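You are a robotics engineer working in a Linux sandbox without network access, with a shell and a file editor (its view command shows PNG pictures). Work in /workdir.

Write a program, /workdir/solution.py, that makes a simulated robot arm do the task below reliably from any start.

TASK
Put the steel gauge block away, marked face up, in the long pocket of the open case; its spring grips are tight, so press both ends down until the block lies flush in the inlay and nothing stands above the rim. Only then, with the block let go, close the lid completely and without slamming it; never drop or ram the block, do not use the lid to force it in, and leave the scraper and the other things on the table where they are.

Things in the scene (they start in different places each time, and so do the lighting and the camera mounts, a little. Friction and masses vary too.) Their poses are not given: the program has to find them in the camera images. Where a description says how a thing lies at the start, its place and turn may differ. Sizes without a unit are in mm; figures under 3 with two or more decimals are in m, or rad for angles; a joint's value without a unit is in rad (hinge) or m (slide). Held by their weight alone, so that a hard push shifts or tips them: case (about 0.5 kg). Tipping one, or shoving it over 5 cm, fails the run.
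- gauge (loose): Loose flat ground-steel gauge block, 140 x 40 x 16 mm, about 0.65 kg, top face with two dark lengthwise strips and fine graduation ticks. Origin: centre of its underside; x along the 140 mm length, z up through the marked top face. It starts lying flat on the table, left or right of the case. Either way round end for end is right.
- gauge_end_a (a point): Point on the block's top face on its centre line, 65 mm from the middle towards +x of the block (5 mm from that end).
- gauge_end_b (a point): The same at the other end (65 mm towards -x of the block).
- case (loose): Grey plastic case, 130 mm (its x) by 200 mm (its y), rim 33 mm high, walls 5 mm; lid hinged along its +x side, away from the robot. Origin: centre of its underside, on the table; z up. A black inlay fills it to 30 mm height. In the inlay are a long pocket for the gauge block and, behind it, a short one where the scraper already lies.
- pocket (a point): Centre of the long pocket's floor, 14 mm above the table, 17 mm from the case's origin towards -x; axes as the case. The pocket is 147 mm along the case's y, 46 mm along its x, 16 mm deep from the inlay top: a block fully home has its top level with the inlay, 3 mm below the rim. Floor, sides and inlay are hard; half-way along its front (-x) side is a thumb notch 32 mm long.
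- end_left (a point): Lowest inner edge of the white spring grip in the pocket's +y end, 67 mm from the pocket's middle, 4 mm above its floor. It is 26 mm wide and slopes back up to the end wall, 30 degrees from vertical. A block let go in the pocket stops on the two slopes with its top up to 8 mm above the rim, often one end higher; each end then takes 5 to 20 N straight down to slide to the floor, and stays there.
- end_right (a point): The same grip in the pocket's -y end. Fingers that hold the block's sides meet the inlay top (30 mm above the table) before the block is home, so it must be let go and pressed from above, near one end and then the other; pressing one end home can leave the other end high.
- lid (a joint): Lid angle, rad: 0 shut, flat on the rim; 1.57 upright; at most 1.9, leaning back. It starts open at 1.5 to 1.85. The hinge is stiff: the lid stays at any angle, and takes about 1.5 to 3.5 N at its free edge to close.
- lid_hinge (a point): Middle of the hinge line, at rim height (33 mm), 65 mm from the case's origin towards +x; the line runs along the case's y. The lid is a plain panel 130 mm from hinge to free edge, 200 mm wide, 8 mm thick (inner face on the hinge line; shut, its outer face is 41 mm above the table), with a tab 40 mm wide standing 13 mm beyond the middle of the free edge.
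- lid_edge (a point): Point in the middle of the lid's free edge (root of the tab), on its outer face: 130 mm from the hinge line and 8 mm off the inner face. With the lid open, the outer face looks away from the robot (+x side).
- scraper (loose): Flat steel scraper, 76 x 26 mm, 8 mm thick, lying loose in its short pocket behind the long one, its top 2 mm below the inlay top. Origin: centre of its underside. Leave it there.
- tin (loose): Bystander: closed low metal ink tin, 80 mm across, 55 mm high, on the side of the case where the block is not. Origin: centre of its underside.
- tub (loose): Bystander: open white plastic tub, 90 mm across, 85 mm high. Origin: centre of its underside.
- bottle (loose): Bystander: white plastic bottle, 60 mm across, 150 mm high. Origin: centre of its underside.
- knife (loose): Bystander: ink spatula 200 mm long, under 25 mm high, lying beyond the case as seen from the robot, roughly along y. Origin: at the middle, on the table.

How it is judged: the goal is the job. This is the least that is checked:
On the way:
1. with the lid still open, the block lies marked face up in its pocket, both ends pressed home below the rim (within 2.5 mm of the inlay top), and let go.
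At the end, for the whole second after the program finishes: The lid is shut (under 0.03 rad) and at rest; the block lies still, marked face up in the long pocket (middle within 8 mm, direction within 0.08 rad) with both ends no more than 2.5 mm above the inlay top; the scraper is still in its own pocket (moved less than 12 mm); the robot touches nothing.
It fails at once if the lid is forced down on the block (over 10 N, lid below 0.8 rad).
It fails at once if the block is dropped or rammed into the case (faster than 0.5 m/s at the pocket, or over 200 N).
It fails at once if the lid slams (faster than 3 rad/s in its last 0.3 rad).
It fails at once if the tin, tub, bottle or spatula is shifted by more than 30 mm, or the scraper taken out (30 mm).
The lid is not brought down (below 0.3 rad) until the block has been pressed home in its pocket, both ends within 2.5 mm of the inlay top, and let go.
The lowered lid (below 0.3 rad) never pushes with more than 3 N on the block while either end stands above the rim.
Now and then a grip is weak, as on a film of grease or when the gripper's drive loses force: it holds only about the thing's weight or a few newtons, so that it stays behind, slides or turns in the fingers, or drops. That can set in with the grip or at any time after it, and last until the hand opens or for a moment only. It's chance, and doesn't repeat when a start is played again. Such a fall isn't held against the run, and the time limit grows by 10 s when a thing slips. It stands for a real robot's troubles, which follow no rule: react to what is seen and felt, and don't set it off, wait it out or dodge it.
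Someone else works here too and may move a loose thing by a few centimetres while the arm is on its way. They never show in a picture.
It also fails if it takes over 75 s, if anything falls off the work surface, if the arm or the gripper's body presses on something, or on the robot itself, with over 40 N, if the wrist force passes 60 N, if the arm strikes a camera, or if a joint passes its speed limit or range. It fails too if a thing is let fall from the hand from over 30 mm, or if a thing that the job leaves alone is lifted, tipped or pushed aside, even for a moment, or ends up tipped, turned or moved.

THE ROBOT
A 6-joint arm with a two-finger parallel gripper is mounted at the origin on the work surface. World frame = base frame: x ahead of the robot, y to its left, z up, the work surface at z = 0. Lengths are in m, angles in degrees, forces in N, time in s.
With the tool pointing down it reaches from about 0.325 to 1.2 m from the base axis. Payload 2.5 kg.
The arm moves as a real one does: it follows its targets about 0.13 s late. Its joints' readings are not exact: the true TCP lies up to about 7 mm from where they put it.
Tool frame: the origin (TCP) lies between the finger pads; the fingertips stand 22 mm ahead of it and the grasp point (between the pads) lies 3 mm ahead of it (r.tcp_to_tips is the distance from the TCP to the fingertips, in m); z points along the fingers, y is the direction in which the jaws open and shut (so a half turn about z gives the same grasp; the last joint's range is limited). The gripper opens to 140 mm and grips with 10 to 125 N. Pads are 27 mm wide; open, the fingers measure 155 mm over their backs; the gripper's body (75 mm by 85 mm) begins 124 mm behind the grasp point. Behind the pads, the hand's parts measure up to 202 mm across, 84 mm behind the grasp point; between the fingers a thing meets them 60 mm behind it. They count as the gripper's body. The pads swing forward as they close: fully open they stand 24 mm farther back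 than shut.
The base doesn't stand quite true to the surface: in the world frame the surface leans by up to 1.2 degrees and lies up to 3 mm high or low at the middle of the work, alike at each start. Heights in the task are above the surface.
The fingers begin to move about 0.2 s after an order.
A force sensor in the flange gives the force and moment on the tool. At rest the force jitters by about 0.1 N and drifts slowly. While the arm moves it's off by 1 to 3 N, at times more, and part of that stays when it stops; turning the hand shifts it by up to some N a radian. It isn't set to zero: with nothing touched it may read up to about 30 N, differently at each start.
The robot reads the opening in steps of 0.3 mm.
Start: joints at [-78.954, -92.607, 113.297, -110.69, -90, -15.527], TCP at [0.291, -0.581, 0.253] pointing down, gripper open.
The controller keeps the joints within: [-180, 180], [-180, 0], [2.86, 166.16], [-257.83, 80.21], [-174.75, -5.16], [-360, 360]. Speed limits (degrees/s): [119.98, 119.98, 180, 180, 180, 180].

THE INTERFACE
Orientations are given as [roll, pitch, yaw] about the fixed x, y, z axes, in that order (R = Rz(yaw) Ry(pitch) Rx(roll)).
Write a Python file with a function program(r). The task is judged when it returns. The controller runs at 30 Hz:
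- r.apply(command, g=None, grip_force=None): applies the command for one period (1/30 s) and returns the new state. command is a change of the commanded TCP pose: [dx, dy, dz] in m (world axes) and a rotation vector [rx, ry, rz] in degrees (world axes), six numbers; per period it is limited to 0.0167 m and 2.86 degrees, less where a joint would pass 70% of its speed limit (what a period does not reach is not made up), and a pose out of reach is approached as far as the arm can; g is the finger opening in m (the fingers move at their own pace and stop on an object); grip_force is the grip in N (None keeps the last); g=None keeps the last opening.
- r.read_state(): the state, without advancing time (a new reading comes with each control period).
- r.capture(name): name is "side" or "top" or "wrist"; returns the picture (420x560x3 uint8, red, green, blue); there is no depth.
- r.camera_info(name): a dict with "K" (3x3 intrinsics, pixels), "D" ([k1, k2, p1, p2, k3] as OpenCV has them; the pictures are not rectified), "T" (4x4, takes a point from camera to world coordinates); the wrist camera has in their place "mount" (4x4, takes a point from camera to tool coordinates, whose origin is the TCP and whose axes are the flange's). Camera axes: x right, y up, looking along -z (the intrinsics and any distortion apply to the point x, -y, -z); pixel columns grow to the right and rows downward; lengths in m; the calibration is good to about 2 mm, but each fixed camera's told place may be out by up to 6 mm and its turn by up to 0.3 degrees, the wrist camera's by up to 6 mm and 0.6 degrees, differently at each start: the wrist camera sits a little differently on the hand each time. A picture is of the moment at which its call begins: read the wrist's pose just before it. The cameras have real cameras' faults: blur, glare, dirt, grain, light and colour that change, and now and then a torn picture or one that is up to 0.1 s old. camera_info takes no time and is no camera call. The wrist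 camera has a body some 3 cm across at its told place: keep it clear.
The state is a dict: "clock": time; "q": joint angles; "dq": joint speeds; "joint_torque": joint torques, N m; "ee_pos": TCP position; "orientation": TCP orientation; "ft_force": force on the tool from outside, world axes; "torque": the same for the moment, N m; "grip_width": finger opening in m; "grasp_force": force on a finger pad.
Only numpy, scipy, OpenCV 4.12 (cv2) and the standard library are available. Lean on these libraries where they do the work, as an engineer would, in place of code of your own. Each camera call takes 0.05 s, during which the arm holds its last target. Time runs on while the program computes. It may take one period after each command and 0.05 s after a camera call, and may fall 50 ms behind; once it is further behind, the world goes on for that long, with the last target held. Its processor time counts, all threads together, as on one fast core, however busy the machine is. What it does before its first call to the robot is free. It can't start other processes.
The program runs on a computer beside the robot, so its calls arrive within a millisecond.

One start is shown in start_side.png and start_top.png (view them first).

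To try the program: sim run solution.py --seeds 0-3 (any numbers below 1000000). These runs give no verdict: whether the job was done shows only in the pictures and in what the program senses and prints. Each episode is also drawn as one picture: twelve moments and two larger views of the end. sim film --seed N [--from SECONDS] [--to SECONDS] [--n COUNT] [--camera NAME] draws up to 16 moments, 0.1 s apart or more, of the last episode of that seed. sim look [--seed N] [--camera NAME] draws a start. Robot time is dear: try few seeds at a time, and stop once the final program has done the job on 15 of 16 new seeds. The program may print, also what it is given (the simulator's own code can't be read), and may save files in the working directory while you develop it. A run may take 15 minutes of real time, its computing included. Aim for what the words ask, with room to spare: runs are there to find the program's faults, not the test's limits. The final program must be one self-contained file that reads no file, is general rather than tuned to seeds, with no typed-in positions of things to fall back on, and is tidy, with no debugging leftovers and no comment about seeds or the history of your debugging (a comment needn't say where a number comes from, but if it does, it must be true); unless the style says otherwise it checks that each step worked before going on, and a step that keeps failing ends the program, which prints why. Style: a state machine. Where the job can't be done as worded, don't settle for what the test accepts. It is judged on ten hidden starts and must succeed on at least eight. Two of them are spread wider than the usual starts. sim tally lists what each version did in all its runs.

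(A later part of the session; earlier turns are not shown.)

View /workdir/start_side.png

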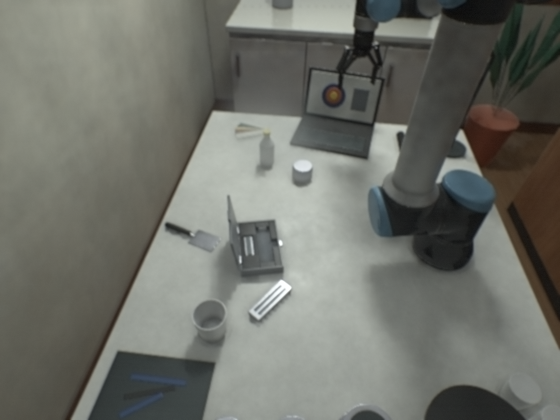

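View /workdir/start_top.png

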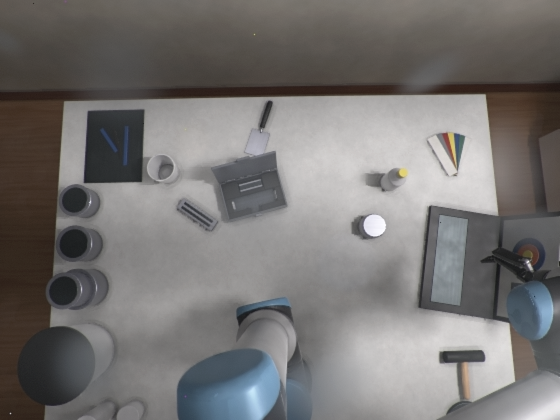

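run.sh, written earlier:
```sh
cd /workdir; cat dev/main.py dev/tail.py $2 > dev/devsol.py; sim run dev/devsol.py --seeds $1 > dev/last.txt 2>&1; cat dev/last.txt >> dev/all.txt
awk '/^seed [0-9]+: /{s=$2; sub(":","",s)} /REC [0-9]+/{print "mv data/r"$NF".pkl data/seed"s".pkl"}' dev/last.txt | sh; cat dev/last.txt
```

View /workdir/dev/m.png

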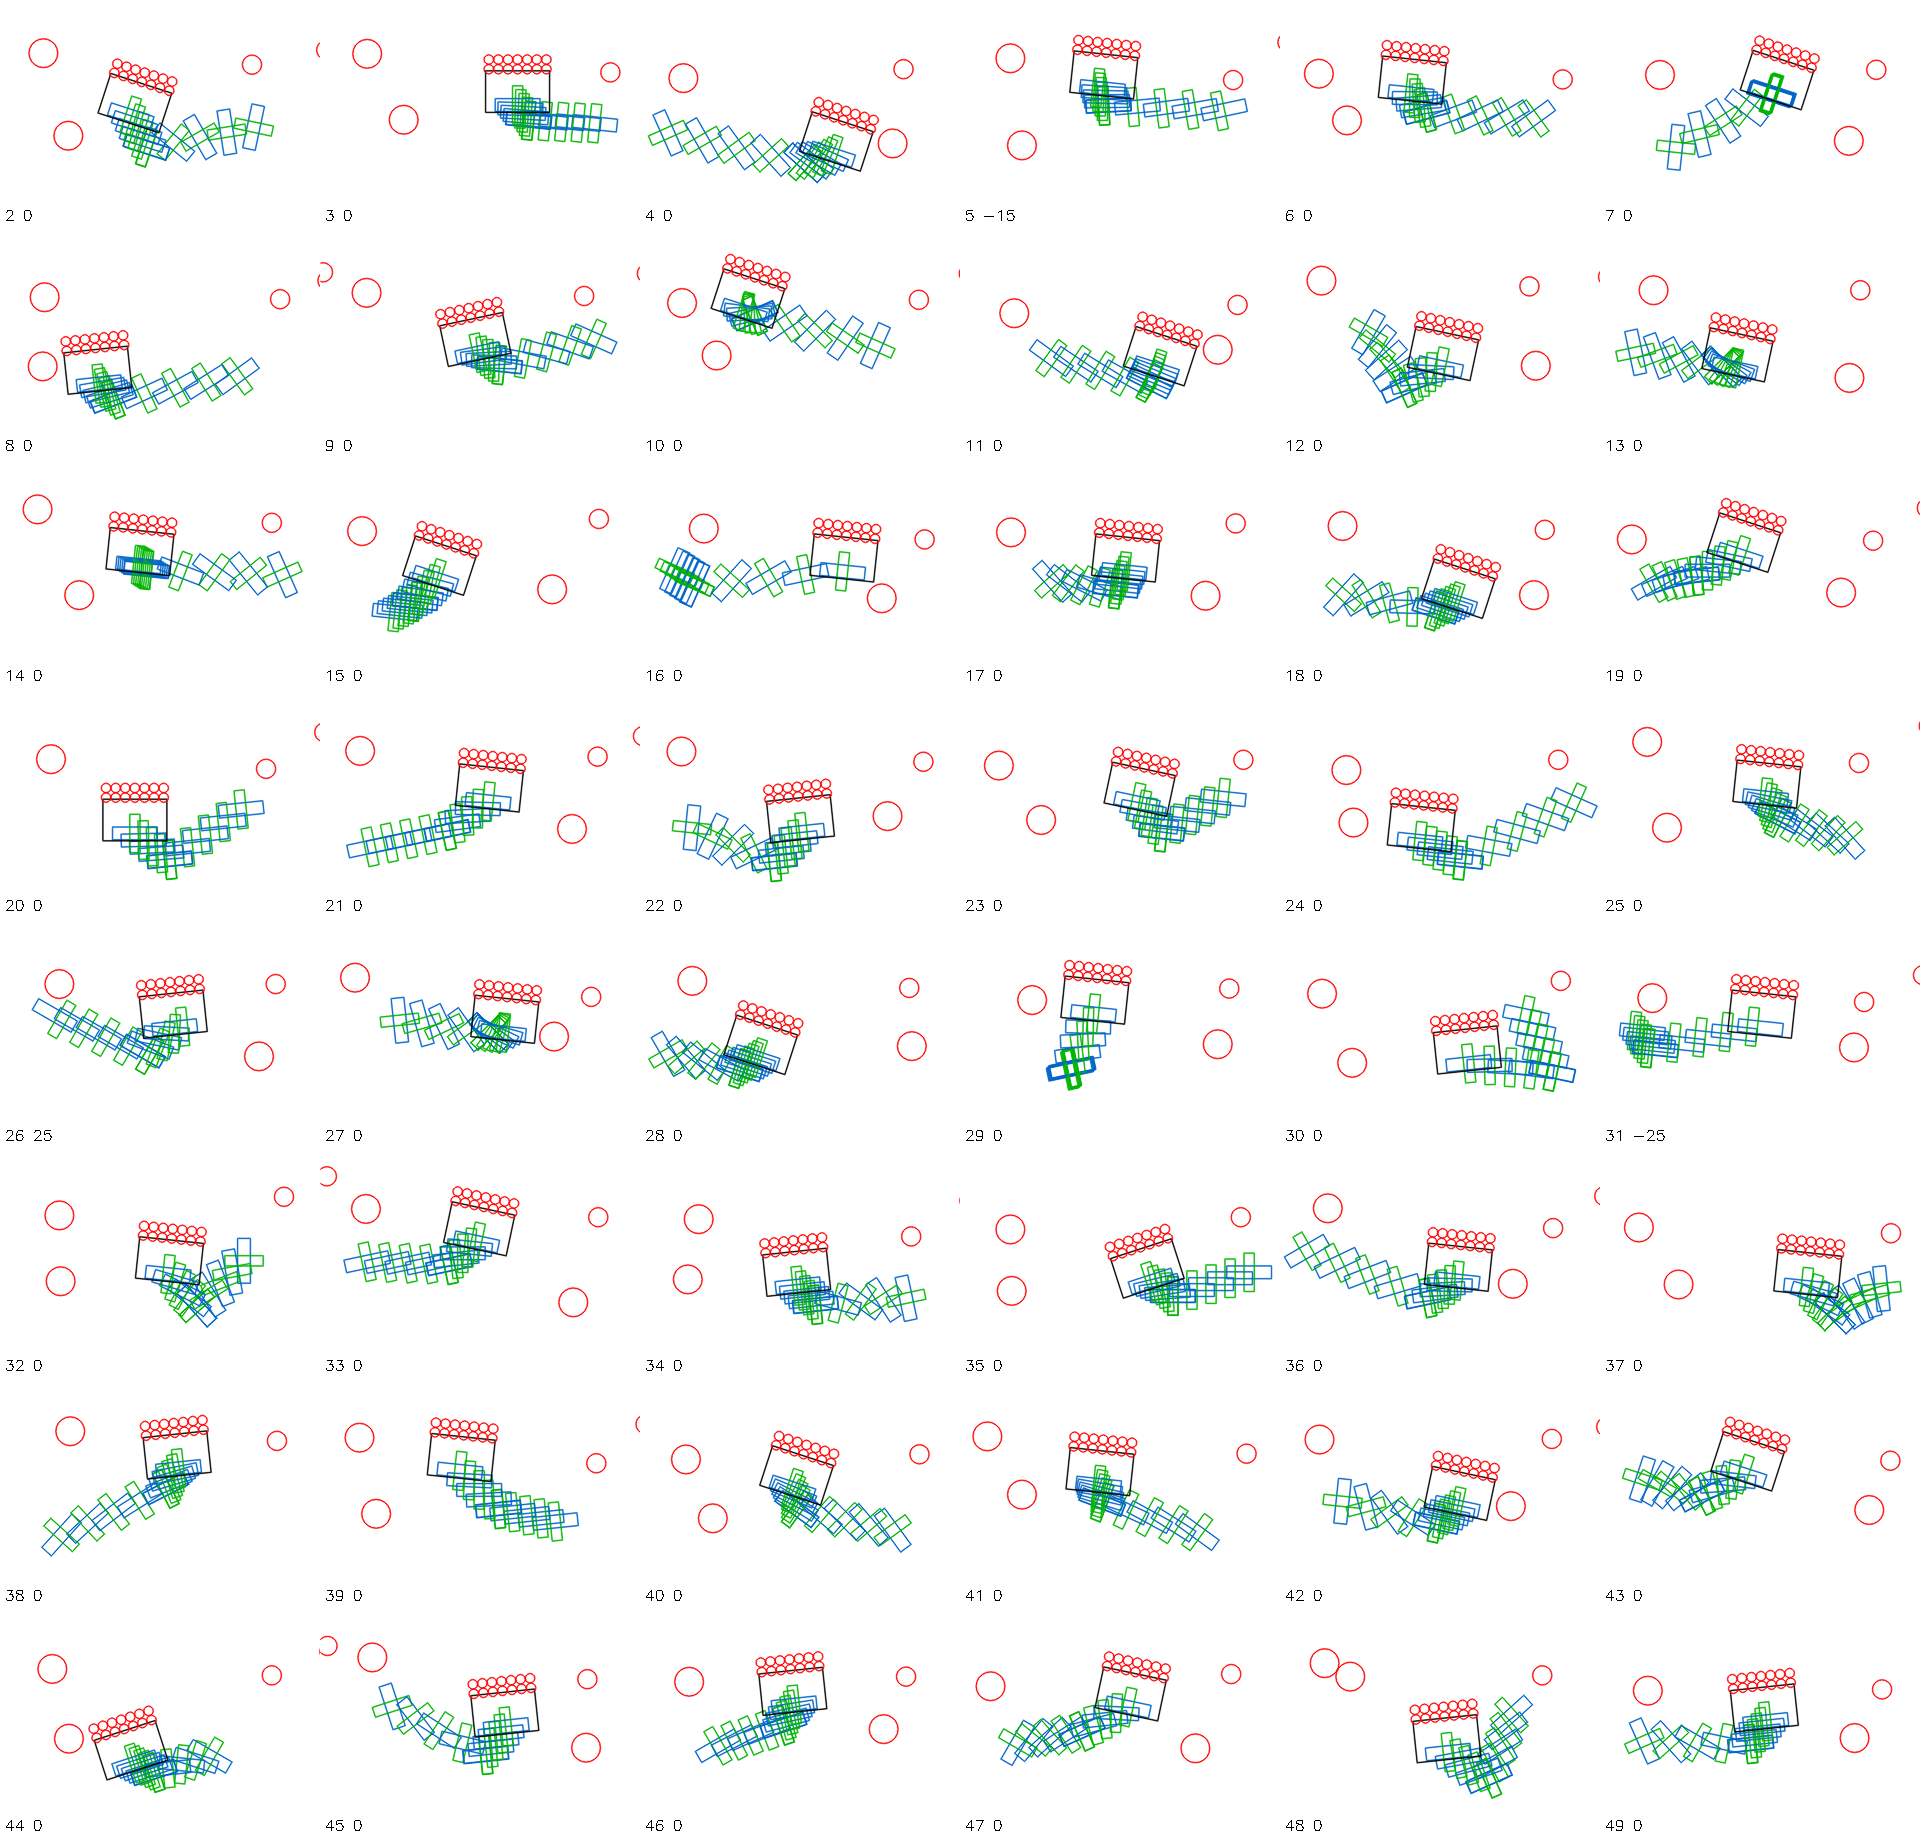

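```bash
cd /workdir; bash dev/run.sh 26,31,30,39 dev/extra.py | grep -vE "^    [0-9.]+ (ends|carry|survey)"
```

```text
seed 26: ran (56.45 s, 1.37 s of it while the program computed)
  peaks (forces smoothed over 0.04 s; joint_speed as a share of its limit): {'wrist_N': 31.22, 'joint_speed': 0.39}
  printed:
    2.8 fingers [-4.9 -1.4 0.0 | 0.00 0.00 0.00] s=0.76 [-4.9 -1.1 0.5 | -0.07 -0.01 0.29] s=1.00
    4.3 case [572.0 -42.0 0.0 | 0.00 0.00 6.00] s=0.79 [572.3 -42.8 2.3 | 0.08 0.13 6.61] s=0.93 change [7.5 -7.6 2.3 | 0.08 0.13 0.61]
    5.6 case [570.3 -44.8 2.3 | 0.00 0.00 6.61] s=0.67 [571.6 -43.3 1.5 | -0.10 -0.13 6.57] s=0.99 change [-0.7 -0.4 -0.9 | -0.18 -0.26 -0.05]
    8.0 spot [557.5 330.5 17.5 | 0.00 0.00 60.00] s=0.87 [556.7 329.9 17.5 | -0.03 0.26 61.44] s=1.00
    8.0 grip shift 0.025 [-0.02  -0.02  -0.02  -0.019 -0.017 -0.014 -0.011 -0.007 -0.003  0.001
      0.005]
    9.4 approach [555.9 329.6 17.4 | -0.05 0.02 61.48] s=1.00
    9.4 grip shift 0.025 [-0.019 -0.019 -0.019 -0.018 -0.016 -0.013 -0.01  -0.007 -0.003  0.001
      0.006]
    10.6 approach [555.2 329.5 17.0 | -0.08 0.16 61.46] s=1.00
    12.7 gap 0.036315 0.00966666666666661 60.750871896743774 [0.8 1.  6.4]
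    14.0 hold [554.6 329.2 64.3 | -0.04 -0.55 -118.54] s=0.98 shift [0.1 0.1 -0.6 | 0.01 -0.51 0.00] 59.69987154006958
    17.0 hold [529.2 -47.6 64.4 | 0.09 0.26 -83.33] s=0.98 shift [-0.2 -0.0 -0.5 | 0.01 0.33 0.10] 59.66476321220398
    17.2 case [571.6 -45.3 1.5 | 0.00 0.00 6.57] s=0.32 [571.8 -43.5 1.5 | -0.00 -0.00 6.58] s=0.86 change [0.2 -0.2 0.1 | 0.09 0.13 0.01]
    19.9 placed top 0.0393315820388086 [ 0.55735881 -0.07008477  0.05292118]
    21.4 placed [554.3 -45.0 39.0 | 0.20 0.86 -83.47] s=1.00
    21.6 case [571.6 -43.3 1.5 | 0.00 0.00 6.57] s=0.46 [571.8 -43.3 1.5 | -0.01 -0.00 6.65] s=0.98 change [0.1 -0.0 0.0 | 0.08 0.13 0.08]
    27.6 touch -52 True 30.86 29.9
    33.1 touch 52 True 29.69 29.43
    35.3 touch 88 False 32.58 32.58
    38.5 touch -88 False 32.8 32.8
    41.6 touch -52 True 29.72 29.44
    45.2 touch 52 True 29.68 29.39
    45.2 proud [-0.31, -0.25]
    46.7 case [573.6 -43.3 1.5 | 0.00 0.00 6.57] s=0.63 [573.6 -43.3 1.5 | 0.00 -0.01 6.68] s=0.90 change [1.9 -0.2 0.0 | 0.10 0.12 0.11]
    53.7 lid gap 0.19393126132086214
    55.1 CASE SHIFT [2.7 -0.3 -0.7 | 0.07 0.17 0.08] 0.8104575163398693
    Done after 54.9 s: block flush, lid shut.
    REC 23330968
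seed 31: ran (58.64 s, 1.52 s of it while the program computed)
  peaks (forces smoothed over 0.04 s; joint_speed as a share of its limit): {'wrist_N': 31.82, 'joint_speed': 0.31}; upsets: ['gauge was moved 18 mm at 7.0 s']
  printed:
    2.9 fingers [0.7 5.6 0.0 | 0.00 0.00 0.00] s=0.78 [2.9 5.3 -0.4 | -0.21 0.01 0.72] s=0.97
    4.3 case [590.0 -32.0 0.0 | 0.00 0.00 -2.00] s=0.86 [590.5 -30.9 1.0 | 0.02 0.00 -1.25] s=0.91 change [-5.5 -6.9 1.0 | 0.02 0.00 -1.25]
    5.7 case [590.5 -30.9 1.0 | 0.00 0.00 -1.25] s=0.71 [590.5 -31.0 -0.1 | -0.05 0.19 -1.22] s=0.97 change [-0.0 -0.2 -1.1 | -0.06 0.19 0.03]
    8.0 spot [524.5 360.0 15.9 | 0.00 0.00 84.00] s=0.86 [524.5 361.3 15.9 | 0.03 0.03 83.71] s=1.00
    8.0 grip shift -0.025 [0.021 0.018 0.015 0.013 0.011 0.01  0.009 0.008 0.008 0.008 0.008]
    9.4 approach [524.5 361.2 15.6 | 0.12 -0.47 83.68] s=1.00
    9.4 grip shift -0.025 [0.021 0.018 0.015 0.013 0.011 0.01  0.009 0.008 0.008 0.008 0.008]
    10.5 approach [524.5 361.1 15.6 | 0.24 -0.08 83.75] s=1.00
    12.7 gap 0.036584 0.009666666666666645 60.84216356277466 [ 0.  -0.9  5.7]
    14.0 hold [524.1 360.8 62.7 | -0.07 -0.02 -96.09] s=0.98 shift [0.0 0.1 -0.6 | -0.00 0.01 0.16] 59.73024666309357
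    16.9 hold [548.0 -29.9 63.3 | -0.27 0.21 -91.30] s=0.98 shift [0.1 -0.1 -0.1 | -0.01 0.23 -0.08] 59.750304222106934
    17.1 case [590.5 -31.0 -0.1 | 0.00 0.00 -1.22] s=0.49 [590.4 -31.1 -0.2 | 0.00 0.01 -1.14] s=0.92 change [-0.0 -0.1 -0.1 | 0.05 -0.18 0.08]
    19.2 placed top 0.04352849876337445 [ 0.57424522 -0.00552024  0.05519664]
    19.9 s, place: the block stopped on the inlay
    20.4 hold [548.3 -29.7 60.2 | -0.23 0.72 -90.79] s=0.97 shift [-0.1 0.2 -3.3 | 0.03 0.74 0.43] 65.94832113169474
    20.5 case [578.5 -33.0 -0.1 | 0.00 0.00 -1.22] s=0.55 [579.5 -32.4 -0.1 | -0.00 0.03 -2.24] s=0.96 change [-10.9 -1.6 -0.0 | 0.05 -0.16 -1.02]
    22.9 placed top 0.04048748993791111 [ 0.56351842 -0.00653512  0.05513263]
    24.5 placed [561.8 -31.7 38.5 | -0.13 2.17 -92.36] s=0.99
    24.7 case [579.5 -34.4 -0.1 | 0.00 0.00 -2.24] s=0.51 [579.2 -33.8 -0.2 | -0.01 0.01 -1.97] s=0.98 change [-0.2 -1.4 -0.1 | -0.00 -0.02 0.27]
    30.6 touch -52 True 33.02 31.71
    36.3 touch 52 True 36.55 30.75
    38.4 touch 88 False 33.76 33.76
    41.3 touch -88 False 34.47 34.47
    44.4 touch -52 True 31.3 31.04
    47.6 touch 52 True 30.98 30.77
    47.6 proud [-0.26, -0.16]
    49.2 case [579.5 -34.4 -0.1 | 0.00 0.00 -2.24] s=0.68 [579.3 -33.6 -0.1 | 0.00 0.01 -1.90] s=0.93 change [-0.2 -1.2 0.0 | 0.00 -0.02 0.34]
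    55.9 lid gap 0.1296821221651312
    57.3 CASE SHIFT [11.6 -2.6 -0.2 | 0.04 -0.17 -0.49] 0.551948051948052
    Done after 57.1 s: block flush, lid shut.
    REC 23333331
seed 30: ran (57.32 s, 1.37 s of it while the program computed)
  peaks (forces smoothed over 0.04 s; joint_speed as a share of its limit): {'wrist_N': 31.38, 'joint_speed': 0.35}
  printed:
    2.6 fingers [-2.1 0.0 0.0 | 0.00 0.00 0.00] s=0.72 [-2.5 0.3 4.7 | -0.12 0.03 0.19] s=1.00
    4.0 case [482.0 -96.0 0.0 | 0.00 0.00 2.00] s=0.78 [480.5 -95.7 3.7 | -0.39 -0.22 2.78] s=0.84 change [8.1 -4.5 3.7 | -0.39 -0.21 -3.22]
    5.3 case [478.5 -95.7 3.7 | 0.00 0.00 2.78] s=0.75 [479.2 -94.9 3.5 | -0.92 -0.68 2.85] s=0.89 change [-1.3 0.9 -0.2 | -0.53 -0.45 0.06]
    7.2 spot [582.5 -283.5 19.5 | 0.00 0.00 76.00] s=0.91 [583.1 -282.2 18.9 | 0.02 0.94 75.77] s=1.00
    7.2 grip shift 0.0 [0.035 0.04  0.045 0.05  0.055 0.051 0.048 0.045 0.042 0.039 0.037]
    8.6 approach [582.1 -281.0 18.9 | 0.06 1.27 75.81] s=1.00
    8.6 grip shift 0.0 [0.034 0.039 0.044 0.049 0.054 0.053 0.05  0.047 0.044 0.041 0.039]
    9.7 approach [581.6 -280.0 18.0 | 0.07 0.98 75.81] s=1.00
    11.9 gap 0.036315 0.009666666666666603 60.9213387966156 [-0.7  0.8  6.8]
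    13.2 hold [581.3 -279.6 66.4 | -0.06 -0.57 -104.13] s=1.00 shift [-0.1 0.1 -0.7 | -0.01 -0.60 0.06] 59.85795021057129
    16.5 hold [436.0 -95.6 66.4 | 0.62 -0.96 -87.15] s=1.00 shift [-0.1 -0.0 -0.2 | -0.01 -0.08 0.01] 59.879372119903564
    16.6 case [479.2 -94.9 3.5 | 0.00 0.00 2.85] s=0.40 [478.7 -94.5 3.5 | -0.03 -0.01 2.84] s=0.83 change [-0.5 0.4 0.0 | 0.88 0.67 -0.01]
    19.5 placed top 0.03789790434352251 [ 0.46152383 -0.09519423  0.0530897 ]
    21.0 placed [461.5 -95.1 40.1 | 0.61 -0.24 -87.23] s=1.00
    21.1 case [479.2 -94.9 3.5 | 0.00 0.00 2.85] s=0.49 [479.3 -94.7 3.5 | -0.05 -0.01 2.73] s=0.89 change [0.2 0.2 -0.0 | 0.86 0.67 -0.11]
    27.4 touch -52 True 29.24 28.3
    33.4 touch 52 True 33.91 29.2
    35.6 touch 88 False 32.81 32.81
    39.1 touch -88 False 30.69 30.69
    42.2 touch -52 True 28.09 27.79
    45.7 touch 52 True 29.45 29.16
    45.7 proud [-0.41, -0.14]
    47.3 case [483.2 -96.9 3.5 | 0.00 0.00 2.85] s=0.63 [481.9 -96.7 3.4 | -0.01 -0.00 2.81] s=0.81 change [2.6 -2.0 -0.1 | 0.90 0.68 -0.04]
    54.5 lid gap 0.01762869284180346
    55.9 CASE SHIFT [2.7 -1.5 -0.3 | 0.89 0.68 0.10] 0.7785016286644951
    Done after 55.8 s: block flush, lid shut.
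    REC 23329210
seed 39: ran (54.74 s, 1.49 s of it while the program computed)
  peaks (forces smoothed over 0.04 s; joint_speed as a share of its limit): {'wrist_N': 30.9, 'joint_speed': 0.35}
  printed:
    3.1 fingers [2.1 2.1 0.0 | 0.00 0.00 0.00] s=0.70 [2.0 2.7 -0.3 | 0.08 -0.01 -0.72] s=0.97
    4.7 case [640.0 40.0 0.0 | 0.00 0.00 -8.00] s=0.82 [640.1 39.7 -0.1 | -0.26 -0.06 -7.84] s=0.78 change [12.5 -3.0 -0.1 | -0.26 -0.05 -1.84]
    6.0 case [640.1 39.7 -0.1 | 0.00 0.00 -7.84] s=0.67 [640.1 39.3 -1.4 | -0.03 0.12 -7.86] s=0.84 change [0.1 -0.3 -1.3 | 0.22 0.18 -0.02]
    8.2 spot [425.5 -258.0 14.6 | 0.00 0.00 96.00] s=0.91 [426.8 -258.6 17.1 | 0.00 0.43 95.35] s=1.00
    8.2 grip shift 0.0 [0.161 0.157 0.153 0.149 0.146 0.142 0.139 0.135 0.132 0.128 0.125]
    9.6 approach [427.0 -258.5 16.6 | -0.02 -0.10 95.30] s=1.00
    9.6 grip shift 0.0 [0.161 0.157 0.153 0.149 0.146 0.142 0.138 0.135 0.132 0.128 0.125]
    10.8 approach [427.1 -258.8 17.8 | -0.02 0.72 95.39] s=1.00
    12.9 gap 0.036584 0.00966666666666662 60.213175970711745 [-0.1  0.8  7.8]
    14.2 hold [426.5 -258.8 59.7 | -0.01 -0.65 -85.21] s=1.00 shift [0.5 -0.3 -2.4 | 0.03 -0.70 -0.60] 62.08124399185181
    16.8 hold [598.1 45.3 61.5 | -0.18 -0.09 -97.87] s=1.00 shift [-0.1 -0.0 -0.7 | 0.01 -0.06 -0.02] 62.09886431694031
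    16.9 case [640.1 39.3 -1.4 | 0.00 0.00 -7.86] s=0.40 [640.4 39.0 -1.5 | -0.01 0.00 -7.92] s=0.90 change [0.3 -0.3 -0.1 | 0.02 -0.12 -0.07]
    19.6 placed top 0.039219465361134326 [0.62392546 0.04179081 0.0519532 ]
    21.1 placed [622.7 41.8 36.1 | -0.11 0.29 -97.82] s=1.00
    21.2 case [640.1 39.3 -1.4 | 0.00 0.00 -7.86] s=0.47 [640.6 38.9 -1.4 | 0.00 0.01 -7.83] s=0.88 change [0.6 -0.3 0.0 | 0.03 -0.12 0.03]
    27.1 touch -52 True 33.02 31.92
    32.3 touch 52 True 31.61 31.32
    34.3 touch 88 False 34.43 34.43
    37.2 touch -88 False 35.1 35.1
    40.2 touch -52 True 31.93 31.63
    43.8 touch 52 True 31.6 31.3
    43.8 proud [-0.31, -0.29]
    45.3 case [642.1 39.3 -1.4 | 0.00 0.00 -7.86] s=0.63 [641.6 39.5 -1.4 | -0.01 -0.01 -8.26] s=0.76 change [1.5 0.4 0.1 | 0.03 -0.13 -0.41]
    51.9 lid gap 0.037426259332874745
    53.3 CASE SHIFT [1.2 0.9 0.1 | 0.03 -0.14 -0.42] 0.6976744186046512
    Done after 53.1 s: block flush, lid shut.
    REC 23327839
seed 26 drawn, picture: /workdir/pics/film_21_26.png
seed 30 drawn, picture: /workdir/pics/film_21_30.png
seed 31 drawn, picture: /workdir/pics/film_21_31.png
seed 39 drawn, picture: /workdir/pics/film_21_39.png
4 run
```

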